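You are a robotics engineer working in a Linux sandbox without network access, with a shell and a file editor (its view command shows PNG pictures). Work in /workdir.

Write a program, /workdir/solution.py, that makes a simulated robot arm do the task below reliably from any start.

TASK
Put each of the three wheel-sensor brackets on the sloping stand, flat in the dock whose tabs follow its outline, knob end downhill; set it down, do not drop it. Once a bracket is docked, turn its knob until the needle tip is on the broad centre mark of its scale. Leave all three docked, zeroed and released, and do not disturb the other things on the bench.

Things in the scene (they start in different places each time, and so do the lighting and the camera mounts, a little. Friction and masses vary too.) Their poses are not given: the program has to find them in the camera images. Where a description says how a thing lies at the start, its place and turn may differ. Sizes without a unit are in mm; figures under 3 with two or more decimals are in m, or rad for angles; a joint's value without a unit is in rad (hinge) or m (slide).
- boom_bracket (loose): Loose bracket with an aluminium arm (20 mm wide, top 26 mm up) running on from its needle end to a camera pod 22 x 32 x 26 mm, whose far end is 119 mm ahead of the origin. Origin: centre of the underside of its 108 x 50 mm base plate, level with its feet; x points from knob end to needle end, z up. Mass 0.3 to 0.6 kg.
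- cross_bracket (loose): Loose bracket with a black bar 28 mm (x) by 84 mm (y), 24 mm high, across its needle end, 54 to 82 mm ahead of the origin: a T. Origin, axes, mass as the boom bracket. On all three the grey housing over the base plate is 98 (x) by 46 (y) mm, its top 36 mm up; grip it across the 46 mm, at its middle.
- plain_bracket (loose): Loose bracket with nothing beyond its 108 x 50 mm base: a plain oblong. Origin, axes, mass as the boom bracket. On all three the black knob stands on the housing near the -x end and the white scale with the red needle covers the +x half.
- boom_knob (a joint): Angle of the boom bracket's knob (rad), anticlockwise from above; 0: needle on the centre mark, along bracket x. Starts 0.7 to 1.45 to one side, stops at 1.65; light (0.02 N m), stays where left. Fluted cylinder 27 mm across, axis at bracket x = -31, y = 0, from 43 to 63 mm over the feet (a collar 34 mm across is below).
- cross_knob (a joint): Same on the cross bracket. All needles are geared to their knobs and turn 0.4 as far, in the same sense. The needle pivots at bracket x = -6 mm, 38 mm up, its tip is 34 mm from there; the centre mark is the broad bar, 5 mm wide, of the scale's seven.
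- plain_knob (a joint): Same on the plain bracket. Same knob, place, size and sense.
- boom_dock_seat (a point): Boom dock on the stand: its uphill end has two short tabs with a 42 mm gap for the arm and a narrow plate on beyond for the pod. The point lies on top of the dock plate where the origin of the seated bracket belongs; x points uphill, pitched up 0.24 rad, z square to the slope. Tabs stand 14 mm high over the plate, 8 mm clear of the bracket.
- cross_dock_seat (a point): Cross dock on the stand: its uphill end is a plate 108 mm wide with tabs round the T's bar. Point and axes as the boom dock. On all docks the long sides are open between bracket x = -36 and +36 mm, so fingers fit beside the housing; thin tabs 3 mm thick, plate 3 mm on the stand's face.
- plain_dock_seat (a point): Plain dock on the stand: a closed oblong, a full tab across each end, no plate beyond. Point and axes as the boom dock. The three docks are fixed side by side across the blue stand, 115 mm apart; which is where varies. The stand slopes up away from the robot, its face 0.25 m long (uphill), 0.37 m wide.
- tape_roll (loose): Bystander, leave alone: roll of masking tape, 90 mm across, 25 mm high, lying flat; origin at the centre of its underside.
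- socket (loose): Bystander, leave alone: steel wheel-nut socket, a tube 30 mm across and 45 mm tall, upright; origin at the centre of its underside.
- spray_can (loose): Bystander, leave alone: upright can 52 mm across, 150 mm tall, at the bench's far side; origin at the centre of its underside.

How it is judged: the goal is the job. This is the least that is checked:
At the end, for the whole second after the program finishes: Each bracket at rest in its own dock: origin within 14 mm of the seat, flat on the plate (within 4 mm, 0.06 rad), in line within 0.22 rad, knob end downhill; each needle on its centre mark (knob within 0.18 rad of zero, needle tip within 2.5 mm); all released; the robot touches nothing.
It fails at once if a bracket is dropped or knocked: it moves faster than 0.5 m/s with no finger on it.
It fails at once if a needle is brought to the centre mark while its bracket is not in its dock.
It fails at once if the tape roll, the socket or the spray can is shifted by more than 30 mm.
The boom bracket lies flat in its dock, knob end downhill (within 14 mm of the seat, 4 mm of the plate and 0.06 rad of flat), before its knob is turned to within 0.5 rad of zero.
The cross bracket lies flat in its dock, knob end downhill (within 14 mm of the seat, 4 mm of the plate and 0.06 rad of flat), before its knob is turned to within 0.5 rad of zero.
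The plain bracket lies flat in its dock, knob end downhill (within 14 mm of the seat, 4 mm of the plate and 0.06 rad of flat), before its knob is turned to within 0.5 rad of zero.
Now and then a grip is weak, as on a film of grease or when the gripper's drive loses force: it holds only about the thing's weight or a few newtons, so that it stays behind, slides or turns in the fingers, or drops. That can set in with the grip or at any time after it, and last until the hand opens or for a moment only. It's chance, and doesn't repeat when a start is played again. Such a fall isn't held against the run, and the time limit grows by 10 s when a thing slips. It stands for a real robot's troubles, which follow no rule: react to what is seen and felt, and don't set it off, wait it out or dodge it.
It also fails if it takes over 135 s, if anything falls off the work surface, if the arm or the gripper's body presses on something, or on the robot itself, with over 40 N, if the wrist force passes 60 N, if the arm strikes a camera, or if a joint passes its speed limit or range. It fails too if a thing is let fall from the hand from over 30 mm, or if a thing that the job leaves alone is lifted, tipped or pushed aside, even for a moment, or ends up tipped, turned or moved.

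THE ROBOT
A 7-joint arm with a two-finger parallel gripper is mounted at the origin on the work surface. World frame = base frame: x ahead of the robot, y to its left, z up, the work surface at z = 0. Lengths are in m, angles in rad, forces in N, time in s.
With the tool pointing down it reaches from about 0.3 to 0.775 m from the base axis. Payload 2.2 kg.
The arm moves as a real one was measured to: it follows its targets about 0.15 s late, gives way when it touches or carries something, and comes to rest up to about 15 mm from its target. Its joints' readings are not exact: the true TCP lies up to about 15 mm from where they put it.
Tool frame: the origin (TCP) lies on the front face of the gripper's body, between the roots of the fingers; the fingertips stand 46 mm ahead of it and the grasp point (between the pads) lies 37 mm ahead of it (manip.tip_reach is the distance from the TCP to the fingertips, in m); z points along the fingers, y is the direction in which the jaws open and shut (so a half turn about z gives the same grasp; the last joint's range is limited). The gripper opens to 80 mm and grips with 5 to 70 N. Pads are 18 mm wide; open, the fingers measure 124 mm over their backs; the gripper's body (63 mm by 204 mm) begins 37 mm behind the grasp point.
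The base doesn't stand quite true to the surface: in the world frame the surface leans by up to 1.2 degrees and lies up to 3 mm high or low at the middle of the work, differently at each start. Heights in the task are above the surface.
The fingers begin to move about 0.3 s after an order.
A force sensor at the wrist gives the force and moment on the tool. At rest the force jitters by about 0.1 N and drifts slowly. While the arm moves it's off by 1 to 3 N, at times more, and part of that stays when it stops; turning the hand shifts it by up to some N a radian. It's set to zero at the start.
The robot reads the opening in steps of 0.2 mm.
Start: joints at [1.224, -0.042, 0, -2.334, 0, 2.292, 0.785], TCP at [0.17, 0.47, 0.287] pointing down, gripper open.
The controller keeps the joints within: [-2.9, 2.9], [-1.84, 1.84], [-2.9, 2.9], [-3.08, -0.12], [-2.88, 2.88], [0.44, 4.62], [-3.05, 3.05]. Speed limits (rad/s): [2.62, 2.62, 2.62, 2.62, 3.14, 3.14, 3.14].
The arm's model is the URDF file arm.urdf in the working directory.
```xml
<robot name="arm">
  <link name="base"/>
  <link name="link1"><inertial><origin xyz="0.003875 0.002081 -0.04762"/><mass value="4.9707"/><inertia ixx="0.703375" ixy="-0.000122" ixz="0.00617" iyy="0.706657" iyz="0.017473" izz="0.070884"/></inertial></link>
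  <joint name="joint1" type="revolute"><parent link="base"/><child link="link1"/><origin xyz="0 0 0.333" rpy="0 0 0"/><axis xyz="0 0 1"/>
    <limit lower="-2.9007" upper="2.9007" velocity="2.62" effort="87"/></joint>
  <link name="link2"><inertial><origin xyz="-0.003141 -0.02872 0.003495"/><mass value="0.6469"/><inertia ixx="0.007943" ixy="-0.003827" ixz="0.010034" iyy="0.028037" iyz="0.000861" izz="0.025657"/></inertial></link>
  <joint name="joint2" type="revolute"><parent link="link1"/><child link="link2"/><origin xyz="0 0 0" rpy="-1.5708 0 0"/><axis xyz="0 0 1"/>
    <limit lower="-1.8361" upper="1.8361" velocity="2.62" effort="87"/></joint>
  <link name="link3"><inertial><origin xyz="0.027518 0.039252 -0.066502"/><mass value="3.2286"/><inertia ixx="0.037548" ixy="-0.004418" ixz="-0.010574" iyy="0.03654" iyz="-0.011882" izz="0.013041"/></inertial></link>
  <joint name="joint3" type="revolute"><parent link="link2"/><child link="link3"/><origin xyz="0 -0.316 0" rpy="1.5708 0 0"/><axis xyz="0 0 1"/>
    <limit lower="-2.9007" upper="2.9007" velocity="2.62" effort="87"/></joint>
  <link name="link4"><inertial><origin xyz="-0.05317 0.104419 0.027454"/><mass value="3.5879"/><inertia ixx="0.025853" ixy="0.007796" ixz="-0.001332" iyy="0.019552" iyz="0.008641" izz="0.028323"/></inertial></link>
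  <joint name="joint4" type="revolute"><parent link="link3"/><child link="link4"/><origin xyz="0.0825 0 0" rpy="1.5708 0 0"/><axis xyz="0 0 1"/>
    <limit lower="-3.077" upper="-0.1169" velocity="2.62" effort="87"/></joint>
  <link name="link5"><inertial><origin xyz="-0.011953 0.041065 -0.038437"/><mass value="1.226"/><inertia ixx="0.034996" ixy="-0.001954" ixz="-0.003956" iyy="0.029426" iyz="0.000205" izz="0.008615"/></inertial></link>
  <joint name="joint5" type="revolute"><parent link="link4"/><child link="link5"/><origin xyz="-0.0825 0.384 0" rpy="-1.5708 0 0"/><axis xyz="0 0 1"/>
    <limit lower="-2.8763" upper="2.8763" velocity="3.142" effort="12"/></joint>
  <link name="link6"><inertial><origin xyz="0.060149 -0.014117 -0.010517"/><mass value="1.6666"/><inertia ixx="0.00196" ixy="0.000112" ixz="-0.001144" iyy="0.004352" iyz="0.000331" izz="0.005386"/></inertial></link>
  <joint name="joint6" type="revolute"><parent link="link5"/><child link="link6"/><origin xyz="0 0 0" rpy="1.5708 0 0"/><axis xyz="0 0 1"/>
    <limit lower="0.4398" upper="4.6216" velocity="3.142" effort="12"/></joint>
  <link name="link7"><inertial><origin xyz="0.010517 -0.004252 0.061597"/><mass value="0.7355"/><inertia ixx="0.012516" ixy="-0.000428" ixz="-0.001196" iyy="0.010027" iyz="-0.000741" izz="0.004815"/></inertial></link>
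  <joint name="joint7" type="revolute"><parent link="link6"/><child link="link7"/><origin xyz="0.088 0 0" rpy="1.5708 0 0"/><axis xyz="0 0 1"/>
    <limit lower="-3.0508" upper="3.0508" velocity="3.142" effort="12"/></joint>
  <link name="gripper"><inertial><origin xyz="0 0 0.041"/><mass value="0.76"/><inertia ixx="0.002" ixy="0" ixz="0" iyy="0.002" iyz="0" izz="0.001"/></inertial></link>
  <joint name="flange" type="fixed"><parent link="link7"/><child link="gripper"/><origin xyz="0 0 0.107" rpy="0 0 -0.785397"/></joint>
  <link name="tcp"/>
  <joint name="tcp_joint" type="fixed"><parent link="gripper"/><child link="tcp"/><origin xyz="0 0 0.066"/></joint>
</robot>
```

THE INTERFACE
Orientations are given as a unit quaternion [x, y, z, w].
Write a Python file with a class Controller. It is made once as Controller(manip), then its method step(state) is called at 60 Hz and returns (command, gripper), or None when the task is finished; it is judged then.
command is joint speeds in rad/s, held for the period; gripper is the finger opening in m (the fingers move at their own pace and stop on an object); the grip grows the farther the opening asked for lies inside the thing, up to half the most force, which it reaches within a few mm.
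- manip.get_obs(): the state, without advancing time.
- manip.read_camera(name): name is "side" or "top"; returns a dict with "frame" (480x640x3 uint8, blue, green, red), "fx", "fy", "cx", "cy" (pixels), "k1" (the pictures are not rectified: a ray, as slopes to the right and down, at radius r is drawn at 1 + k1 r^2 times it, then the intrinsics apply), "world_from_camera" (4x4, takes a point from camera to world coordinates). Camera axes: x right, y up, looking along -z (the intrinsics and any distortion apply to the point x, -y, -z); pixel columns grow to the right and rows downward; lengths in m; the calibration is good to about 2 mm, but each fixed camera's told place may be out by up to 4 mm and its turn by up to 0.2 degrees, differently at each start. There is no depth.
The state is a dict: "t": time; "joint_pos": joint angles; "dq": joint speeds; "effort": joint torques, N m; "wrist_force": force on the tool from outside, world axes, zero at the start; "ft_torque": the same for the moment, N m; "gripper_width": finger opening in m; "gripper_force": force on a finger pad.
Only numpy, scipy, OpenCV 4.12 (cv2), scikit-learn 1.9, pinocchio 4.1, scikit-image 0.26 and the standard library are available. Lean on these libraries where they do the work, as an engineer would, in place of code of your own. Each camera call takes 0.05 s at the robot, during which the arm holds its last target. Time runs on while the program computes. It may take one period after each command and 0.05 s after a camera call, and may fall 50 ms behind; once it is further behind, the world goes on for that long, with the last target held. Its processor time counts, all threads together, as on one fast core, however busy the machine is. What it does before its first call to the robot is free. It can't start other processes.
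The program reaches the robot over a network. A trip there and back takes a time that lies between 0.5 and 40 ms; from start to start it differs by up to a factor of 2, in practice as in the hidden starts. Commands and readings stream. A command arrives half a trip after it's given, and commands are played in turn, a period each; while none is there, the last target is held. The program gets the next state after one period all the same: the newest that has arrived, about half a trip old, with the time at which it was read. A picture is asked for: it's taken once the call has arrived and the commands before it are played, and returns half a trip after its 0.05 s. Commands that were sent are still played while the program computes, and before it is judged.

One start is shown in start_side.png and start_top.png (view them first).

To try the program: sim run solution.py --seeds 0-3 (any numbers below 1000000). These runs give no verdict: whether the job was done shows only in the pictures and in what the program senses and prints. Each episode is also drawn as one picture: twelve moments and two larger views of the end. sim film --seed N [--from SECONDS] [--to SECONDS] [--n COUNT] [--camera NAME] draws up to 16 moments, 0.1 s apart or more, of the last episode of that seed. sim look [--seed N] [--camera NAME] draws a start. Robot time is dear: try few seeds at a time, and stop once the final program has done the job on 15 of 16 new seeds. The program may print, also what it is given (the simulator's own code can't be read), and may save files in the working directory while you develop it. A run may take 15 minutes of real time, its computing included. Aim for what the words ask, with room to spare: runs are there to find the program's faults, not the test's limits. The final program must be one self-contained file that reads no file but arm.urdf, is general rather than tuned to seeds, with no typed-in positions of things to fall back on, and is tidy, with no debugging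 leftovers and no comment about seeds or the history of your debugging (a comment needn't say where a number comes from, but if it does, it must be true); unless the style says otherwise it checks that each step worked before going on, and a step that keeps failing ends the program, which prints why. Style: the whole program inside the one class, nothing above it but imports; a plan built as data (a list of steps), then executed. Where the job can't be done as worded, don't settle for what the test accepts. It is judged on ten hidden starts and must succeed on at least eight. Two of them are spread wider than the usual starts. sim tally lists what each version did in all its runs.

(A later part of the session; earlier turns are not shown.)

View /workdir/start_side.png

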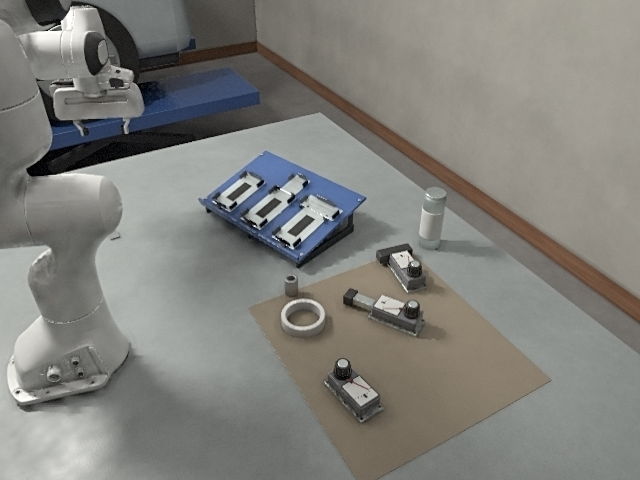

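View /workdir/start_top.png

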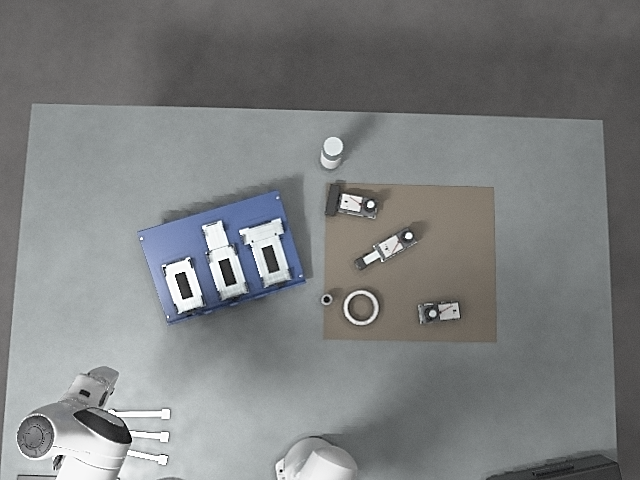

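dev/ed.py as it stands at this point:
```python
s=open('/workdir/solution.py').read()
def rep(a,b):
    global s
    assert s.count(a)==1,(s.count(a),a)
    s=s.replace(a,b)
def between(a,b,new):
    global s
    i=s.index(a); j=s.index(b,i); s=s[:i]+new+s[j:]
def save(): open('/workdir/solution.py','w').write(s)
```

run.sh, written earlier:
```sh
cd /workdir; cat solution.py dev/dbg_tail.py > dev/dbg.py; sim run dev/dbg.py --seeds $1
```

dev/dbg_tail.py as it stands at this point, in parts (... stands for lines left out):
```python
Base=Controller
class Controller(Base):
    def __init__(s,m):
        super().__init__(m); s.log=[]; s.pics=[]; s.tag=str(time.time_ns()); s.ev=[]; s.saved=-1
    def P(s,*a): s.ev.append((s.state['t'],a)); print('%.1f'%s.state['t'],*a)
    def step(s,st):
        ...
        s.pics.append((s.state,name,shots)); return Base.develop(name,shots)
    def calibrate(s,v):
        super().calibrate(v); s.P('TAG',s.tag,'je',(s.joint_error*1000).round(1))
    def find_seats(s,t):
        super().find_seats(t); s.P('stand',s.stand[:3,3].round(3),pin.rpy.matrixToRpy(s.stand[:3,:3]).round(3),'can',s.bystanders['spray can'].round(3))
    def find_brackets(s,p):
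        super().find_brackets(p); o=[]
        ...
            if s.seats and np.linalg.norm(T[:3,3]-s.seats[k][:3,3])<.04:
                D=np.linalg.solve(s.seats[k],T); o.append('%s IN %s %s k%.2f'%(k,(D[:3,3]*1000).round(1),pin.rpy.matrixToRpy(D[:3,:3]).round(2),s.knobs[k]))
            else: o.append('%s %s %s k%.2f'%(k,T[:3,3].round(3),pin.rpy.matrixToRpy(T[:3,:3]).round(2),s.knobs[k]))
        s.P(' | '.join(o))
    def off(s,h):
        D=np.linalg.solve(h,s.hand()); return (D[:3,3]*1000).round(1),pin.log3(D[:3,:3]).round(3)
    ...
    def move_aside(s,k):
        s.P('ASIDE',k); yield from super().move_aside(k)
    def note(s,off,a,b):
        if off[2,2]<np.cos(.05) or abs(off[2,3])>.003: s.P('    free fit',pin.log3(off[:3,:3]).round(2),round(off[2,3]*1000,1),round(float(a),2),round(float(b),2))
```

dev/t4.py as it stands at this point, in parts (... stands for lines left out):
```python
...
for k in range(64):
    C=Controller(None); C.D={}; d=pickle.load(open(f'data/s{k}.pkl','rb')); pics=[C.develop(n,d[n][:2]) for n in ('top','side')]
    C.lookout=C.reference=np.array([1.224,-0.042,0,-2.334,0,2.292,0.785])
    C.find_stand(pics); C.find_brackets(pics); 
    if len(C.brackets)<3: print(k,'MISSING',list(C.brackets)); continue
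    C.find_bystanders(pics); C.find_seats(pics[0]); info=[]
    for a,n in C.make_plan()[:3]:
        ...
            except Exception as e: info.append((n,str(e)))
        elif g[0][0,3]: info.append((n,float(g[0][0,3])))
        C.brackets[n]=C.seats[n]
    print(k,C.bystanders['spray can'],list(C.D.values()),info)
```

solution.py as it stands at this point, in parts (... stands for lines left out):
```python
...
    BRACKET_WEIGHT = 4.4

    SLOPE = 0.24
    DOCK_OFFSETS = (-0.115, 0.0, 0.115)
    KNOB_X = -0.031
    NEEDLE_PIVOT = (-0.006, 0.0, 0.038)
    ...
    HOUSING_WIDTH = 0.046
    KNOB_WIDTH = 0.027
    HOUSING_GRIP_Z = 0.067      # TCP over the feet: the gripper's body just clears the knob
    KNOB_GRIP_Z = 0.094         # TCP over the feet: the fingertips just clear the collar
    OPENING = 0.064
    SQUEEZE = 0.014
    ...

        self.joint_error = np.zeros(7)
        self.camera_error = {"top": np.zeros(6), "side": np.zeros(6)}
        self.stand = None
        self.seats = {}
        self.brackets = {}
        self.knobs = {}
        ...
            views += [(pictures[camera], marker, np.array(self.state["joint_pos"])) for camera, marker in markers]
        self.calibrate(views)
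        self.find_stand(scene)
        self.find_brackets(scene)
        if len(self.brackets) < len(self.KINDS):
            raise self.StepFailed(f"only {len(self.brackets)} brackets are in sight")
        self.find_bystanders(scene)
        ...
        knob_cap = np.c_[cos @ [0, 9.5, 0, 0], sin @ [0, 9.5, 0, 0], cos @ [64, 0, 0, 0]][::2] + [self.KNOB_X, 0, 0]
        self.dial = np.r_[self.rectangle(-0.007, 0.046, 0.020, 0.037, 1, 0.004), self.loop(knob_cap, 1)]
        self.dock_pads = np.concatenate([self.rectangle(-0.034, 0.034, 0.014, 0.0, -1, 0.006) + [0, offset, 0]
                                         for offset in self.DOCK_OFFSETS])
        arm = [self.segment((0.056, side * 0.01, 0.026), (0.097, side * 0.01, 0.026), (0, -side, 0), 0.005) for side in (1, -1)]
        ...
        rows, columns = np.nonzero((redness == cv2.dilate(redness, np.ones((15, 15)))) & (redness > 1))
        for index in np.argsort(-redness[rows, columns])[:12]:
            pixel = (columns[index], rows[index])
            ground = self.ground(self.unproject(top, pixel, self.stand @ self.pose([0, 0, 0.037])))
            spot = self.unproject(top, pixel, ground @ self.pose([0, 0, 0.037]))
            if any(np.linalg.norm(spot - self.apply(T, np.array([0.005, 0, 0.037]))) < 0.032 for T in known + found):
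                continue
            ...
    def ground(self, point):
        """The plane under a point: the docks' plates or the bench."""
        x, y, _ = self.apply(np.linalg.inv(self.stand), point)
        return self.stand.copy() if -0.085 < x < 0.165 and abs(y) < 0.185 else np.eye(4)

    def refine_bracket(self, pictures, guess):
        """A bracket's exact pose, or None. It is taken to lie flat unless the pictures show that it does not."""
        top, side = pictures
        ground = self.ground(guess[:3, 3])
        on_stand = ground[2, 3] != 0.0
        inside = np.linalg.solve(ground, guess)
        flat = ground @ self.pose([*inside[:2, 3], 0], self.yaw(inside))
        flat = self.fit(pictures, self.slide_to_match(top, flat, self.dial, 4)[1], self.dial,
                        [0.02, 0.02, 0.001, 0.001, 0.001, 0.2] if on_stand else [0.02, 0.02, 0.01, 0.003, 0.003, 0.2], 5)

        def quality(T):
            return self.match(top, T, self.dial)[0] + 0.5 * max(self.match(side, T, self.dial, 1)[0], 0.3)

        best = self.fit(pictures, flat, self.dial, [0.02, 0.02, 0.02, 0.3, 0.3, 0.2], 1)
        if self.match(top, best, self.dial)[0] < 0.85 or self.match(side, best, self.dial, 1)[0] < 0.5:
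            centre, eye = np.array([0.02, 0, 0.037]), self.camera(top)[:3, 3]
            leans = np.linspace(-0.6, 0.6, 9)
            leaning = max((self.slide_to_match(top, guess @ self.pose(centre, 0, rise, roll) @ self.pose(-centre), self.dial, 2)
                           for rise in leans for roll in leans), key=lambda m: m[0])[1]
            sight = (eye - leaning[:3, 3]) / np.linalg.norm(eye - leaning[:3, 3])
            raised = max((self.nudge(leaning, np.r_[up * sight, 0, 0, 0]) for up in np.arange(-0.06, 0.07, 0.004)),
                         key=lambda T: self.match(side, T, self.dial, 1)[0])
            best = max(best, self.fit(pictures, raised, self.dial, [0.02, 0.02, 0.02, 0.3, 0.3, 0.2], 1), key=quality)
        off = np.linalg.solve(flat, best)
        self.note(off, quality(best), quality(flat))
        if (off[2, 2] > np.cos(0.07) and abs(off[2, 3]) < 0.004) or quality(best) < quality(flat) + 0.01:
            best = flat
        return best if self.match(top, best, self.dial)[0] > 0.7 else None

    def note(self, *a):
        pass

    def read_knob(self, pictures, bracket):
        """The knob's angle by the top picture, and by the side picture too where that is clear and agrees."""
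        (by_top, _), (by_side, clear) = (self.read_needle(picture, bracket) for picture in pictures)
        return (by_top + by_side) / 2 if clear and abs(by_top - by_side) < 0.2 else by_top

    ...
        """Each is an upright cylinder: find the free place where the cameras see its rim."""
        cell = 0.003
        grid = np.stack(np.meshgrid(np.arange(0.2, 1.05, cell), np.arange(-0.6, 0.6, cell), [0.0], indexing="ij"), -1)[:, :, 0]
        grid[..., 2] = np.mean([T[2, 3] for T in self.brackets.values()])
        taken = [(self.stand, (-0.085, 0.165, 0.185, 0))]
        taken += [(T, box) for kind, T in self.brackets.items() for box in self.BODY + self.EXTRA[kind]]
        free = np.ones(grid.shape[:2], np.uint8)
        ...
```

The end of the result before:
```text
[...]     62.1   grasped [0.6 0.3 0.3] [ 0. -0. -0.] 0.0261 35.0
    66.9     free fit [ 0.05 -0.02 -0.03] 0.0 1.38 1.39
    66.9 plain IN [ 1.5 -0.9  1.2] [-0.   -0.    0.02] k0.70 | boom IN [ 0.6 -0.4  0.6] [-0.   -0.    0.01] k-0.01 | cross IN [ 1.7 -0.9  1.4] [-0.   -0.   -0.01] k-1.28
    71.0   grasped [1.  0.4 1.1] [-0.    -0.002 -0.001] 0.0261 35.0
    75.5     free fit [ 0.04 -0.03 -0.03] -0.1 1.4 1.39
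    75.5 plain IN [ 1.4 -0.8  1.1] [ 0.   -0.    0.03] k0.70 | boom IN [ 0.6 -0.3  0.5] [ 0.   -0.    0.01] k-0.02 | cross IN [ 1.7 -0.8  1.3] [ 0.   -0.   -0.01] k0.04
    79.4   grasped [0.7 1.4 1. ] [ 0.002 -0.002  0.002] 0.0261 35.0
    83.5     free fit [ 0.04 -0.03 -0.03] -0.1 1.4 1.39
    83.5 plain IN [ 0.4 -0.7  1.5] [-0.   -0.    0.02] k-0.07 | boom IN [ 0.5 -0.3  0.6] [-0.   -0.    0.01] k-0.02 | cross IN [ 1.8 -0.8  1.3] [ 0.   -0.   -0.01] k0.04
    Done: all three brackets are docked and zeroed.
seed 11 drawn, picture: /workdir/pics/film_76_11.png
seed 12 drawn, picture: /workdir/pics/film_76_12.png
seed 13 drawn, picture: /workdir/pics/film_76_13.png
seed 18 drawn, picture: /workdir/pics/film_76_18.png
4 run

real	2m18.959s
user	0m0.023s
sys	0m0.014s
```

```bash
cd /workdir/dev; python - <<'E'
from ed import *
rep("KNOB_GRIP_Z = 0.094         # TCP over the feet: the fingertips just clear the collar","KNOB_GRIP_Z = 0.095         # TCP over the feet: the fingertips clear the collar")
rep("TRIES = 4","TRIES = 5")
rep("    DOCK_OFFSETS","    SEAT_HEIGHT = 0.058\n    DOCK_OFFSETS")
rep("        self.stand = None\n","        self.bench = self.stand = None\n")
rep('''        self.find_brackets(scene)
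        if len(self.brackets)''','''        for _ in range(2):
            self.find_bench(scene[1])
            self.find_brackets(scene)
        if len(self.brackets)''')
rep("    def find_seats",'''    def find_bench(self, side):
        """The bench's plane, from the stand and from those brackets that both cameras see well."""
        feet = [self.stand[:3, 3] - [0, 0, self.SEAT_HEIGHT]]
        feet += [T[:3, 3] for T in self.brackets.values() if self.match(side, T, self.dial, 1)[0] > 0.65]
        feet = np.array(feet) - [0.5, 0, 0]
        prior = np.diag([0.1, 0.1, 0.3])
        rise, roll, height = np.linalg.lstsq(np.r_[np.c_[feet[:, :2], np.ones(len(feet))], prior], np.r_[feet[:, 2], 0, 0, 0])[0]
        self.bench = self.pose([0.5, 0, height], 0.0, rise, roll)

    def find_seats''')
rep('''            ground = self.ground(self.unproject(top, pixel, self.stand @ self.pose([0, 0, 0.037])))
''','''            ground = self.ground(self.unproject(top, pixel, self.stand @ self.pose([0, 0, 0.037]))).copy()
''')
rep("return self.stand.copy() if -0.085 < x < 0.165 and abs(y) < 0.185 else np.eye(4)","return self.stand if -0.085 < x < 0.165 and abs(y) < 0.185 else self.bench")
between("    def refine_bracket","    def note",'''    def refine_bracket(self, pictures, guess):
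        """A bracket's exact pose, or None. It is taken to lie flat unless the pictures show that it does not."""
        top, side = pictures
        free = [0.02, 0.02, 0.02, 0.3, 0.3, 0.2]

        def fit(T, spread, reach):
            unhidden = self.match(side, T, self.dial, reach)[0] > 0.6
            return self.fit(pictures if unhidden else [top], T, self.dial, spread, reach)

        def quality(T):
            return self.match(top, T, self.dial)[0] + 0.5 * max(self.match(side, T, self.dial, 1)[0], 0.55)

        ground = self.ground(guess[:3, 3])
        inside = np.linalg.solve(ground, guess)
        flat = self.slide_to_match(top, ground @ self.pose([*inside[:2, 3], 0], self.yaw(inside)), self.dial, 4)[1]
        flat = self.fit([top], flat, self.dial, [0.02, 0.02, 1e-4, 0.001, 0.001, 0.2], 0)
        flat = fit(flat, [0.02, 0.02, 0.001, 0.001, 0.001, 0.2], 2 if ground is self.stand else 4)

        best = fit(flat, free, 1)
        if self.match(top, best, self.dial)[0] < 0.85 or self.match(side, best, self.dial, 1)[0] < 0.6:
            centre, eye = np.array([0.02, 0, 0.037]), self.camera(top)[:3, 3]
            leans = np.linspace(-0.6, 0.6, 9)
            leaning = max((self.slide_to_match(top, guess @ self.pose(centre, 0, rise, roll) @ self.pose(-centre), self.dial, 2)
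                           for rise in leans for roll in leans), key=lambda m: m[0])[1]
            sight = (eye - leaning[:3, 3]) / np.linalg.norm(eye - leaning[:3, 3])
            raised = max((self.nudge(leaning, np.r_[up * sight, 0, 0, 0]) for up in np.arange(-0.06, 0.07, 0.004)),
                         key=lambda T: max(self.match(side, T, self.dial, 1)[0], 0.55) - np.linalg.norm(T - leaning))
            best = max(best, fit(raised, free, 1), key=quality)
        off = np.linalg.solve(flat, best)
        self.note(off, quality(best), quality(flat))
        if (off[2, 2] > np.cos(0.075) and abs(off[2, 3]) < 0.004) or quality(best) < quality(flat) + 0.015:
            best = flat
        return best if self.match(top, best, self.dial)[0] > 0.7 else None

''')
rep("        grid[..., 2] = np.mean([T[2, 3] for T in self.brackets.values()])\n","        grid[..., 2] = (self.bench[:3, 3] - grid) @ self.bench[:3, 2]\n")
save()
s=open('t4.py').read().replace("C.find_brackets(pics); \n","[(C.find_bench(pics[1]),C.find_brackets(pics)) for _ in range(2)]\n").replace("    print(k,C.by","    if info or C.bystanders['spray can'][0]<.74: print(k,C.by")
open('t4.py','w').write(s)
s=open('dbg_tail.py').read().replace("np.cos(.05)","np.cos(.065)").replace("        s.P(' | '.join(o))","        if s.seats: s.P(' | '.join(x for x in o if x[:22] not in s.prev or x[-5:] not in s.prev)); s.prev=' '.join(o)").replace("s.saved=-1","s.saved=-1; s.prev=''").replace("'can',s.by","'bench',s.bench[2].round(4),'can',s.by")
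open('dbg_tail.py','w').write(s)
E
cd ..; python dev/t4.py;  time bash dev/run.sh 12,100-106 | cut -c1-230
```

```text
0 [ 0.8    -0.027  -0.0058] [] [('cross', 0.006)]
3 [ 0.797  -0.018   0.0008] [] [('cross', 0.012)]
8 [ 0.827   0.009  -0.0057] [] [('cross', 0.006)]
9 [ 0.776  -0.036  -0.0027] [] [('cross', 'ASIDE', 2.62, [-0.028, -0.011, 0.0], 0.15)]
11 [ 0.794  -0.018   0.0009] [] [('boom', 'ASIDE', 1.57, [-0.019, -0.046, 0.0], 0.14)]
12 [ 0.659  -0.087  -0.0011] [] [('boom', 'ASIDE', 1.57, [0.0, 0.05, 0.0], 0.09), ('plain', 'ASIDE', -1.57, [0.019, -0.046, 0.0], 0.15)]
18 [ 0.839  -0.039   0.0082] [] [('plain', 'ASIDE', -1.57, [-0.019, -0.046, 0.0], 0.2)]
24 [ 0.794  -0.018   0.0017] [] [('boom', 'ASIDE', 1.57, [0.05, 0.0, 0.0], 0.21)]
25 [ 0.791  -0.018  -0.0023] [] [('plain', 0.006)]
26 [ 0.773 -0.033  0.003] [] [('plain', 'ASIDE', -1.57, [-0.0, -0.05, 0.0], 0.16)]
32 [ 0.797  -0.042   0.0006] [] [('plain', -0.012)]
39 [ 0.8    -0.021  -0.0006] [] [('cross', 'ASIDE', 1.57, [-0.011, -0.028, 0.0], 0.1)]
42 [ 0.812  -0.042   0.0082] [] [('plain', -0.012)]
46 [ 0.794  -0.063   0.0025] [] [('cross', 'ASIDE', 1.57, [-0.046, 0.019, 0.0], 0.22), ('plain', 'ASIDE', -1.57, [-0.035, -0.035, 0.0], 0.28)]
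47 [ 0.821 -0.009 -0.01 ] [] [('plain', -0.006)]
49 [ 0.809  -0.03    0.0007] [] [('plain', 'ASIDE', 1.57, [0.027, -0.065, 0.0], 0.15)]
54 [ 0.788  -0.06   -0.0012] [] [('cross', 'ASIDE', -1.57, [-0.035, -0.035, 0.0], 0.23)]
seed 12: ran (99.57 s, 2.44 s of it while the program computed)
  peaks (forces smoothed over 0.04 s; joint_speed as a share of its limit): {'wrist_N': 14.58, 'joint_speed': 0.58}
  printed:
    7.1 TAG 1799216336457952468 je [-2.5  7.2  1.7 -9.4 13.9 -2.2  0.1]
    7.1     free fit [-0.02  0.01  0.01] -6.1 1.22 1.22
    7.1     free fit [-0.02  0.02  0.01] -7.3 1.22 1.22
    7.1 stand [0.468 0.317 0.053] [-0.009 -0.252  0.067] bench [ 0.0083 -0.0079  0.9999 -0.0024] can [ 0.656 -0.093 -0.   ]
    12.3   grasped [ 0.1 -0.3  0.6] [ 0.    -0.001  0.001] 0.0459 34.9
    18.9   lowered True [ 0.1  0.3 -1. ] [ 0.    -0.003 -0.   ] 0.0459
    21.6     free fit [-0.02  0.02  0.01] -7.2 1.22 1.22
    21.6 cross IN [1.  0.8 0. ] [ 0.   -0.    0.01] k-1.16 | plain [ 0.651 -0.185  0.001] [0.   0.01 2.66] k0.91 | boom [ 0.698  0.012 -0.001] [-0.01 -0.01 -0.1 ] k1.10
    21.6 ASIDE boom
    26.2   grasped [ 0.1 -0.5  0.7] [-0.     0.    -0.001] 0.0263 35.0
    29.8   lowered True [0.2 1.  0.5] [ 0.009  0.001 -0.001] 0.0263
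    33.1 cross IN [ 1.   0.7 -0. ] [ 0.   -0.    0.01] k-1.17 | boom [ 0.715  0.058 -0.001] [-0.01 -0.01 -0.1 ] k1.08
    37.6   grasped [ 0.5 -0.4  0.7] [-0.    -0.001  0.   ] 0.0459 34.9
    42.1   lowered True [-0.   0.  -1.2] [-0.001 -0.004 -0.001] 0.0459
    44.8 cross IN [ 1.1  0.7 -0. ] [-0.   -0.    0.01] k-1.17 | boom IN [ 1.5 -0.4  0.7] [ 0. -0.  0.] k1.12
    44.8 ASIDE plain
    49.7   grasped [ 0.4 -0.6  0.7] [-0.001 -0.    -0.   ] 0.0263 35.0
    53.9   lowered True [0.1 0.8 0.4] [-0.002  0.     0.001] 0.0263
    57.6 cross IN [ 1.   0.7 -0. ] [ 0.   -0.    0.01] k-1.17 | plain [ 0.601 -0.235  0.   ] [0.   0.01 2.66] k0.88 | boom IN [ 1.6 -0.4  0.7] [ 0. -0.  0.] k1.12
    62.3   grasped [ 0.4 -0.4  0.6] [-0.    -0.001  0.   ] 0.0459 34.8
    68.4   lowered True [ 0.1  0.  -1.2] [0.001 0.004 0.   ] 0.0459
    71.9 cross IN [ 1.   0.7 -0. ] [-0.   -0.    0.01] k-1.16 | plain IN [ 1.9 -0.5  1. ] [ 0.   -0.    0.01] k0.95 | boom IN [ 1.6 -0.4  0.9] [-0. -0.  0.] k1.11
    76.3   grasped [ 0.4 -0.1  0.5] [-0. -0. -0.] 0.0261 35.0
    81.0 cross IN [ 1.3  0.6 -0.1] [ 0.   -0.    0.01] k0.04 | plain IN [ 1.9 -0.6  1. ] [ 0.   -0.    0.01] k0.95
    85.0   grasped [0.9 1.1 0.8] [ 0.001 -0.002  0.002] 0.0261 35.0
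    89.5 cross IN [ 1.4  0.6 -0. ] [-0.   -0.    0.01] k0.04 | plain IN [ 1.9 -0.6  1. ] [ 0.   -0.    0.01] k0.96 | boom IN [ 1.4 -0.2  1. ] [-0.  0. -0.] k-0.03
    93.3   grasped [0.6 1.  0.4] [ 0.001 -0.001  0.001] 0.0261 35.0
    97.7 cross IN [1.2 0.6 0.1] [-0.   -0.    0.01] k0.04 | plain IN [ 1.6 -0.5  1. ] [-0.    0.    0.01] k0.02 | boom IN [ 1.4 -0.1  1. ] [-0. -0. -0.] k-0.03
    Done: all three brackets are docked and zeroed.
seed 100: ran (72.17 s, 1.64 s of it while the program computed)
  peaks (forces smoothed over 0.04 s; joint_speed as a share of its limit): {'wrist_N': 13.56, 'joint_speed': 0.56}
  printed:
    7.1 TAG 1799216336690026547 je [-2.   7.8  1.4 -6.9 14.1 -3.4  0.1]
    7.1 stand [0.567 0.153 0.056] [-0.001 -0.234  0.017] bench [-0.0058  0.      1.     -0.0019] can [ 0.818 -0.039 -0.004]
    11.6   grasped [ 0.2 -0.4  0.7] [-0.001 -0.001 -0.   ] 0.0459 34.9
    16.6   lowered True [ 0.2  0.1 -1. ] [-0.001 -0.002  0.   ] 0.0459
    19.4 plain [ 0.462 -0.163 -0.001] [ 0.01 -0.    1.76] k0.93 | boom IN [-0.4  0.1 -0.7] [0.   0.   0.01] k0.75 | cross [ 0.504 -0.344 -0.002] [-0.01 -0.   -1.92] k-0.66
    24.1   grasped [-0.  -0.4  0.6] [-0.001  0.    -0.   ] 0.0459 34.7
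    29.7   lowered True [ 0.1  0.2 -1.1] [-0.002 -0.002  0.   ] 0.0459
    32.4 plain IN [-1.7  0.3 -0.2] [ 0.   -0.    0.02] k0.91 | boom IN [-0.3  0.  -0.2] [-0.  0. -0.] k0.72
    37.2   grasped [0.  0.6 0.6] [ 0.001 -0.001 -0.002] 0.0459 34.9
    42.0   lowered True [ 0.3  0.1 -1.6] [ 0.    -0.001 -0.006] 0.0459
    44.9     free fit [-0.07  0.    0.02] -0.9 1.25 1.25
    44.9 plain IN [-1.7  0.1 -0.2] [0.   0.   0.02] k0.92 | boom IN [-0.3  0.1 -0.2] [ 0.  0. -0.] k0.72 | cross IN [ 0.6  0.8 -0.5] [0. 0. 0.] k-0.81
    49.0   grasped [ 1.  -0.2  0.3] [-0.    -0.    -0.001] 0.0261 35.0
    53.1     free fit [-0.07  0.    0.02] -0.9 1.25 1.25
    53.1 boom IN [-0.3  0.3 -0.3] [-0.  0. -0.] k0.04 | cross IN [ 0.5  0.7 -0.5] [0. 0. 0.] k-0.81
    57.0   grasped [ 0.5 -0.1  0.6] [ 0.    -0.    -0.001] 0.0261 35.0
    61.3 plain IN [-2.   0.2 -0.2] [-0.    0.    0.02] k0.01 | cross IN [ 0.5  0.8 -0.5] [0. 0. 0.] k-0.81
    65.5   grasped [1.  0.5 0.3] [-0.  0. -0.] 0.0261 35.0
    70.4 plain IN [-2.   0.2 -0.2] [-0.    0.    0.02] k0.02 | cross IN [ 0.5  0.7 -0.5] [0. 0. 0.] k-0.09
    Done: all three brackets are docked and zeroed.
seed 101: ran (85.58 s, 2.07 s of it while the program computed)
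  peaks (forces smoothed over 0.04 s; joint_speed as a share of its limit): {'wrist_N': 10.97, 'joint_speed': 0.56}
  printed:
    7.1 TAG 1799216336373397229 je [-0.2  7.2 -1.4 -7.3 15.4 -2.1 -0.1]
    7.1 stand [0.513 0.302 0.053] [-0.015 -0.236  0.212] bench [ 0.007  -0.0069  1.     -0.0028] can [ 0.827  0.036 -0.001]
    12.1   grasped [ 0.3 -0.2  0.7] [-0.    -0.001  0.002] 0.0459 34.8
    18.5   lowered True [ 0.6 -0.3 -0.4] [0.001 0.002 0.   ] 0.0459
    22.1 plain [ 0.506 -0.431 -0.   ] [-0.01 -0.01  0.23] k0.70 | boom IN [-2.7 -1.3 -0.3] [ 0.   -0.    0.02] k0.99 | cross [ 0.557  0.023 -0.002] [-0.01 -0.01 -0.1 ] k-1.07
    27.1   grasped [ 0.2 -0.3  0.6] [-0.001 -0.001  0.002] 0.0459 34.8
    33.1   lowered True [ 0.3  0.  -1.1] [-0.002 -0.002  0.001] 0.0459
    35.9 plain IN [-0.5 -1.  -1.1] [ 0.   -0.    0.01] k0.71 | boom IN [-2.7 -1.5 -0.3] [ 0.   -0.    0.02] k0.99
    35.9 ASIDE cross
    40.5   grasped [ 0.2 -0.8  0.5] [-0.001 -0.    -0.   ] 0.0261 35.0
    43.6   lowered True [0.1 0.1 1. ] [0.003 0.001 0.   ] 0.0261
    46.9 plain IN [-0.5 -1.2 -1.2] [ 0.   -0.    0.02] k0.71 | boom IN [-2.7 -1.5 -0.3] [-0.   -0.    0.02] k1.00 | cross [ 0.576  0.002 -0.002] [-0.01 -0.01 -0.09] k-1.06
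    51.2   grasped [0.4 0.1 0.5] [ 0.    -0.001 -0.   ] 0.0459 34.9
    56.5   lowered True [ 0.1  0.1 -0.4] [-0.002 -0.004  0.001] 0.0459
    59.1 plain IN [-0.4 -1.2 -0.6] [-0.    0.    0.01] k0.67 | cross IN [-0.1 -1.6  0. ] [ 0. -0.  0.] k-1.10
    63.0   grasped [0.4 0.7 0.7] [ 0.001 -0.001  0.   ] 0.0261 35.0
    67.4 plain IN [-0.5 -1.2 -0.7] [0.   0.   0.01] k0.67 | boom IN [-2.7 -2.4 -0.2] [ 0.   -0.    0.02] k0.04 | cross IN [-0.1 -1.7  0.2] [-0.  0. -0.] k-1.10
    71.4   grasped [1.1 0.3 0.2] [0. 0. 0.] 0.0261 35.0
    75.4 plain IN [-0.6 -1.6 -0.6] [ 0.   -0.    0.02] k0.00 | boom IN [-2.7 -2.5 -0.2] [ 0.   -0.    0.02] k0.04 | cross IN [-0.1 -1.6  0.3] [-0.  0. -0.] k-1.10
    79.5   grasped [0.6 0.8 0.5] [ 0.001 -0.    -0.   ] 0.0261 35.0
    83.8 cross IN [-0.8 -2.4  0.5] [ 0.   -0.    0.01] k-0.05
    Done: all three brackets are docked and zeroed.
seed 102: ran (121.98 s, 2.69 s of it while the program computed)
  peaks (forces smoothed over 0.04 s; joint_speed as a share of its limit): {'wrist_N': 13.97, 'joint_speed': 0.55}
  printed:
    7.1 TAG 1799216336640634386 je [-0.4  7.9  0.1 -5.9 16.7 -3.6  0.8]
    7.1 stand [0.506 0.346 0.058] [ 0.009 -0.234  0.103] bench [ 0.0017  0.0113  0.9999 -0.0039] can [ 0.758 -0.063 -0.004]
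    12.5   grasped [0.1 0.3 0.8] [ 0.001 -0.001 -0.   ] 0.0459 34.9
    18.5   lowered True [-0.3  0.   4.9] [-0.002 -0.002 -0.002] 0.0459
    21.1 plain [ 0.653  0.013 -0.004] [ 0.   -0.01  1.04] k0.73 | boom [ 0.437 -0.405 -0.009] [-0.01 -0.    2.53] k1.24 | cross IN [-2.7  4.  -1.9] [0.01 0.   0.06] k-1.69
    26.1   grasped [0.4 0.1 0.6] [ 0.    -0.001 -0.   ] 0.0459 34.8
    32.2   lowered True [ 0.2 -0.6 -0.4] [0.002 0.003 0.001] 0.0459
    35.8     free fit [ 0.07 -0.01 -0.06] 0.6 1.31 1.25
    35.8 plain [ 0.653  0.013 -0.004] [ 0.   -0.01  1.04] k0.74 | boom IN [-2.6  0.3  0.1] [0.   0.   0.01] k1.21 | cross IN [-2.6  3.1 -1.8] [0.   0.   0.06] k-1.70
    35.8 ASIDE plain
    40.5   grasped [0.3 0.6 0.7] [0.002 0.    0.003] 0.0263 35.0
    43.6   lowered True [-0.7 -0.4  1. ] [ 0.    -0.001 -0.003] 0.0263
    46.9     free fit [ 0.07 -0.   -0.05] 0.4 1.31 1.24
    46.9 plain [ 0.639  0.04  -0.003] [ 0.   -0.01  1.05] k0.73 | boom IN [-2.6  0.1  0.1] [0.   0.   0.01] k1.21 | cross IN [-2.6  3.4 -2. ] [0.   0.   0.07] k-1.70
    51.4   grasped [ 0.7 -0.4  0.8] [ 0.    -0.005 -0.003] 0.0459 34.8
    55.7   lowered True [0.  0.5 0.2] [-0.002 -0.003  0.001] 0.0459
    58.4     free fit [ 0.08 -0.   -0.02] -0.5 1.32 1.21
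    58.4 plain IN [-2.1  0.  -0.1] [0.   0.   0.02] k0.72 | cross IN [-2.5  5.7 -1.3] [ 0.07 -0.    0.01] k-1.50
    58.4 ASIDE cross
    62.3   grasped [ 0.1 -0.6  0.6] [-0.001 -0.    -0.   ] 0.0263 35.0
    69.4   lowered False [  0.5  -0.8 -22. ] [-0.002 -0.002 -0.001] 0.0263
    69.4 s: zero cross, try 1: nothing was felt under the bracket
    71.5   lowered True [  3.9 -13.2  34. ] [-0.01  -0.004 -0.   ] 0.0263
    74.2 plain IN [-2.2 -0.1 -0.1] [0.   0.   0.02] k0.72 | boom IN [-2.6  0.2 -0.2] [-0.    0.    0.01] k1.21 | cross [0.313 0.461 0.001] [ 0.01 -0.    0.09] k-1.22
    78.3   grasped [ 0.6 -0.1  0.5] [ 0.    -0.    -0.001] 0.0459 35.0
    82.4   lowered True [-0.2  0.1 -0. ] [-0.001 -0.002 -0.001] 0.0459
    85.1 plain IN [-2.1 -0.2 -0.1] [0.   0.   0.02] k0.72 | boom IN [-2.5  0.2  0.1] [0.   0.   0.01] k1.21 | cross IN [-0.8  2.6 -1.2] [0.01 0.   0.04] k-1.49
    89.4   grasped [-0.   0.4  0.7] [0.001 0.    0.   ] 0.0263 35.0
    94.4     free fit [ 0.07 -0.01 -0.06] 0.4 1.35 1.28
    94.4 plain IN [-2.1 -0.1 -0.1] [0.   0.   0.02] k0.72 | boom IN [-2.6  0.1  0.1] [0.   0.   0.01] k1.21 | cross IN [-0.8  3.6 -1.7] [0.   0.   0.05] k-0.18
    94.4 s: zero cross, try 2: the knob still stands at -0.18 rad
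    96.3     free fit [ 0.07 -0.01 -0.05] 0.2 1.36 1.3
    96.3 boom IN [-2.5  0.1  0.1] [-0.    0.    0.01] k1.21 | cross IN [-0.7  3.  -1.4] [-0.    0.    0.05] k-0.17
    100.3   grasped [ 0.3 -0.1  0.8] [ 0.001 -0.    -0.   ] 0.0263 35.0
    103.8     free fit [ 0.07 -0.01 -0.06] 0.4 1.37 1.29
    103.8 cross IN [-0.8  3.7 -1.8] [0.   0.   0.05] k-0.10
    107.6   grasped [ 0.4 -0.1  0.6] [ 0.    -0.001 -0.001] 0.0261 35.0
    112.3     free fit [ 0.07 -0.01 -0.06] 0.5 1.37 1.29
    112.3 plain IN [-2.1 -0.2 -0.2] [0.   0.   0.02] k0.72 | boom IN [-2.8  0.3 -0.1] [-0.   -0.    0.01] k0.01 | cross IN [-0.8  3.6 -1.8] [0.   0.   0.06] k-0.13
    116.3   grasped [1.  0.  0.3] [-0. -0. -0.] 0.0261 35.0
    120.2     free fit [ 0.07 -0.01 -0.06] 0.4 1.37 1.29
    120.2 plain IN [-2.1 -0.1 -0.1] [-0.    0.    0.02] k0.01 | cross IN [-0.8  3.6 -1.8] [0.   0.   0.06] k-0.14
    Done: all three brackets are docked and zeroed.
seed 103: ran (31.86 s, 1.82 s of it while the program computed)
  peaks (forces smoothed over 0.04 s; joint_speed as a share of its limit): {'wrist_N': 12.74, 'joint_speed': 0.55}
  printed:
    7.1 TAG 1799216439076638541 je [-1.5  5.7 -0.1 -7.9 15.7 -3.5  0.4]
    7.1 stand [0.42  0.219 0.053] [-0.002 -0.239  0.302] bench [ 0.0089  0.0029  1.     -0.0042] can [ 0.845 -0.072 -0.001]
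    11.6   grasped [ 0.  -0.6  0.7] [-0.002 -0.001 -0.002] 0.0459 34.8
    17.1   lowered True [-0.  -0.1  0.1] [-0.001  0.005 -0.002] 0.0459
    20.8     free fit [ 0.    0.01 -0.  ] -37.4 1.24 1.23
    20.8 plain IN [ -6.1   9.9 -38.1] [0.01 0.01 0.  ] k0.80 | boom [ 0.326 -0.315 -0.007] [ 0.01 -0.   -0.78] k0.99 | cross [ 0.698 -0.067 -0.003] [ 0.01 -0.   -1.05] k-0.69
    20.8 s: dock plain, try 1: the bracket does not lie flat in its dock
    22.7     free fit [ 0.01  0.01 -0.01] -41.1 1.24 1.22
    22.7 plain [0.386 0.34  0.011] [ 0.   -0.23  0.3 ] k0.80
    22.7 ASIDE plain
    22.7 s: dock plain, try 2: the hand has no room at the bracket
    24.6     free fit [ 0.01  0.01 -0.  ] -41.2 1.24 1.22
    24.6 
    24.6 ASIDE plain
    24.6 s: dock plain, try 3: the hand has no room at the bracket
    26.5     free fit [ 0.01  0.01 -0.  ] -41.2 1.24 1.22
    26.5 
    26.5 ASIDE plain
    26.5 s: dock plain, try 4: the hand has no room at the bracket
    28.5     free fit [ 0.01  0.01 -0.  ] -41.1 1.24 1.22
    28.5 
    28.5 ASIDE plain
    28.5 s: dock plain, try 5: the hand has no room at the bracket
    Stopping, 'dock plain' keeps failing: the hand has no room at the bracket
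seed 104: ran (84.88 s, 1.89 s of it while the program computed)
  peaks (forces smoothed over 0.04 s; joint_speed as a share of its limit): {'wrist_N': 14.61, 'joint_speed': 0.55}
  printed:
    7.1 TAG 1799216442881491430 je [ 0.2  5.1 -0.6 -9.3 16.7 -3.2  0.9]
    7.1 stand [0.583 0.311 0.06 ] [ 0.006 -0.226  0.043] bench [-0.0062  0.0092  0.9999 -0.0011] can [ 0.809  0.006 -0.003]
    12.3   grasped [0.4 0.3 0.8] [-0.001 -0.003  0.001] 0.0459 35.0
    17.1   lowered True [ 0.3  0.1 -1.3] [-0.    -0.002 -0.   ] 0.0459
    19.9 cross [ 0.447 -0.451 -0.005] [ 0.01 -0.01  1.41] k-1.26 | boom [ 0.478 -0.283 -0.004] [ 0.01 -0.01  1.28] k0.73 | plain IN [ 0.2 -1.  -1.3] [0. 0. 0.] k1.00
    24.7   grasped [ 0.3 -0.7  0.5] [-0.002 -0.001 -0.001] 0.0459 34.8
    25.2 s: dock boom, try 1: the bracket slipped out
    29.2 boom [ 0.483 -0.285 -0.004] [ 0.01 -0.01  1.25] k0.75
    33.9   grasped [-0.  -0.6  0.6] [-0.002  0.    -0.   ] 0.0459 34.8
    40.0   lowered True [-0.1  0.3 -1.6] [-0.002 -0.002  0.   ] 0.0459
    42.7 boom IN [-2.  -1.3  0. ] [0.   0.   0.01] k0.72 | plain IN [ 0.3 -1.  -0.8] [-0.  0. -0.] k1.00
    47.8   grasped [-0.1 -0.7  0.7] [-0.002  0.001  0.002] 0.0459 34.8
    54.9   lowered True [0.1 0.1 0.3] [-0.001 -0.001 -0.   ] 0.0459
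    57.6 cross IN [-2.7 -1.3  0.4] [0.   0.   0.01] k-1.19 | boom IN [-1.9 -1.4  0.3] [0.   0.   0.01] k0.72 | plain IN [ 0.2 -1.  -0.8] [-0.  0. -0.] k1.00
    61.7   grasped [0.5 0.  0.5] [ 0. -0. -0.] 0.0261 35.0
    66.0 cross IN [-2.7 -1.4  0.4] [0.   0.   0.01] k-1.19 | plain IN [ 0.2 -1.  -0.8] [ 0.  0. -0.] k0.02
    69.9   grasped [0.3 0.4 0.6] [ 0.    -0.001  0.   ] 0.0261 35.0
    74.0 boom IN [-2.1 -1.7  0.3] [0.   0.   0.01] k0.04 | plain IN [ 0.2 -1.  -0.8] [ 0.  0. -0.] k0.03
    78.2   grasped [0.1 0.7 1. ] [ 0.002 -0.     0.   ] 0.0261 35.0
    83.1 cross IN [-3.5 -2.1  0.4] [0.   0.   0.03] k0.02 | boom IN [-2.1 -1.8  0.3] [0.   0.   0.01] k0.04
    Done: all three brackets are docked and zeroed.
seed 105: ran (83.91 s, 1.73 s of it while the program computed)
  peaks (forces smoothed over 0.04 s; joint_speed as a share of its limit): {'wrist_N': 12.31, 'joint_speed': 0.55}
  printed:
    7.1 TAG 1799216454705008605 je [-1.5  8.9 -1.1 -7.8 14.9 -1.8  1.2]
    7.1 stand [0.419 0.367 0.059] [-0.003 -0.221  0.178] bench [-4.8e-03  1.9e-03  1.0e+00  2.0e-04] can [ 0.827 -0.084 -0.002]
    11.8   grasped [ 0.1 -0.7  0.7] [-0.001 -0.001  0.002] 0.0459 34.9
    12.3 s: dock plain, try 1: the bracket slipped out
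    15.9 cross [ 0.538 -0.376 -0.   ] [-0.    0.01 -0.71] k-1.24 | boom [ 0.633 -0.164 -0.001] [-0.   -0.   -2.91] k1.12 | plain [ 0.596 -0.008 -0.001] [-0.   -0.   -2.78] k1.12
    20.4   grasped [ 0.3 -0.5  0.6] [-0.    -0.001  0.   ] 0.0459 34.8
    25.4   lowered True [-0.2 -0.2 -1.5] [0.002 0.004 0.001] 0.0459
    28.9 plain IN [-1.8  0.6 -0.4] [ 0.   -0.    0.01] k1.12
    33.6   grasped [ 0.3 -0.6  0.7] [ 0.001 -0.002 -0.001] 0.0459 34.8
    40.2   lowered True [-0.1 -0.3 -1.5] [ 0.001  0.004 -0.   ] 0.0459
    43.6 boom IN [-2.1  1.9 -0.5] [0.01 0.   0.02] k1.08 | plain IN [-1.7  0.4 -0.2] [-0.    0.    0.01] k1.12
    48.5   grasped [0.3 0.1 0.6] [ 0.    -0.001 -0.   ] 0.0459 34.9
    54.5   lowered True [ 0.1  0.2 -2.2] [ 0.    -0.006 -0.001] 0.0459
    57.1 cross IN [ 1.2 -0.3  0.6] [-0.    0.   -0.01] k-1.25 | boom IN [-2.1  1.7 -0.6] [0.   0.   0.02] k1.08
    60.9   grasped [ 1.  -0.1  0.2] [-0.    -0.    -0.001] 0.0261 35.0
    65.5 cross IN [ 1.2 -0.2  0.5] [ 0.    0.   -0.01] k-1.26 | plain IN [-1.9  0.9 -0.4] [-0.  0.  0.] k0.03
    69.1   grasped [ 0.3 -0.3  0.6] [-0.    -0.    -0.001] 0.0261 35.0
    73.8 cross IN [ 1.2 -0.2  0.4] [ 0.    0.   -0.01] k-1.25 | boom IN [-2.6  2.4 -1. ] [-0.    0.    0.01] k0.01 | plain IN [-1.9  1.  -0.5] [0. 0. 0.] k0.03
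    77.9   grasped [0.8 0.8 0.3] [-0.    -0.001 -0.001] 0.0261 35.0
    82.3     free fit [ 0.07 -0.02 -0.02] -0.5 1.35 1.36
    82.3 cross IN [ 1.3 -0.1  0.4] [ 0.    0.   -0.01] k-0.10 | boom IN [-2.6  2.5 -1. ] [-0.    0.    0.01] k0.00
    Done: all three brackets are docked and zeroed.
seed 106: ran (76.47 s, 1.64 s of it while the program computed)
  peaks (forces smoothed over 0.04 s; joint_speed as a share of its limit): {'wrist_N': 10.85, 'joint_speed': 0.57}
  printed:
    7.1 TAG 1799216484955218464 je [-0.7  8.7 -0.8 -7.3 15.5 -0.9  0.1]
    7.1 stand [0.643 0.13  0.058] [ 0.009 -0.245  0.162] bench [ 0.0079  0.0142  0.9999 -0.0034] can [ 0.863 -0.069 -0.002]
    11.5   grasped [ 0.1 -0.5  0.6] [-0.001  0.    -0.002] 0.0459 34.7
    16.7   lowered True [ 0.3 -0.6 -1.3] [ 0.    -0.001  0.003] 0.0459
    19.5 cross IN [-1.2 -0.4 -0.9] [ 0.   -0.    0.02] k-1.06 | plain [ 0.455 -0.257 -0.008] [-0.02  0.    2.66] k1.12 | boom [ 0.502 -0.48  -0.01 ] [-0.01 -0.01  1.76] k0.88
    25.0   grasped [-0.3 -0.   0.5] [ 0.     0.001 -0.   ] 0.0459 34.9
    30.1   lowered True [ 0.  -0.3 -1.5] [ 0.    -0.001  0.004] 0.0459
    33.2 cross IN [-1.3 -0.6 -0.9] [ 0.   -0.    0.02] k-1.05 | plain IN [-1.9  0.8 -0.5] [0. 0. 0.] k1.17
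    38.4   grasped [-0.2 -0.3  0.7] [-0.001  0.001 -0.   ] 0.0459 34.7
    44.6   lowered True [ 0.1  0.1 -1.4] [ 0.    -0.     0.003] 0.0459
    47.6 cross IN [-1.2 -0.6 -0.9] [ 0.   -0.    0.02] k-1.06 | plain IN [-1.9  0.7 -0.4] [-0.  0.  0.] k1.17 | boom IN [-2.   0.7  0. ] [0.   0.   0.02] k0.85
    51.6   grasped [0.3 0.3 0.7] [ 0. -0.  0.] 0.0261 35.0
    56.6 cross IN [-1.2 -0.7 -1. ] [ 0.   -0.    0.02] k0.03 | boom IN [-2.   0.5  0. ] [0.   0.   0.02] k0.85
    60.9   grasped [ 0.4 -0.5  0.6] [-0.001 -0.001 -0.001] 0.0261 35.0
    66.3 cross IN [-1.1 -0.7 -1.1] [ 0.   -0.    0.02] k0.03 | plain IN [-2.2  1.3 -0.6] [-0.    0.   -0.01] k0.08 | boom IN [-2.   0.5 -0.1] [-0.    0.    0.02] k0.85
    70.4   grasped [ 0.3 -0.5  0.6] [-0.001  0.     0.002] 0.0261 35.0
    74.8 cross IN [-1.2 -0.8 -1. ] [-0.   -0.    0.02] k0.03 | plain IN [-2.3  1.3 -0.6] [ 0.    0.   -0.01] k0.07 | boom IN [-2.1  0.6 -0.3] [0.   0.   0.02] k0.01
    Done: all three brackets are docked and zeroed.
seed 12 drawn, picture: /workdir/pics/film_84_12.png
seed 100 drawn, picture: /workdir/pics/film_84_100.png
seed 101 drawn, picture: /workdir/pics/film_84_101.png
seed 102 drawn, picture: /workdir/pics/film_84_102.png
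seed 103 drawn, picture: /workdir/pics/film_84_103.png
seed 104 drawn, picture: /workdir/pics/film_84_104.png
seed 105 drawn, picture: /workdir/pics/film_84_105.png
seed 106 drawn, picture: /workdir/pics/film_84_106.png
8 run

real	4m6.744s
user	0m0.041s
sys	0m0.007s
```

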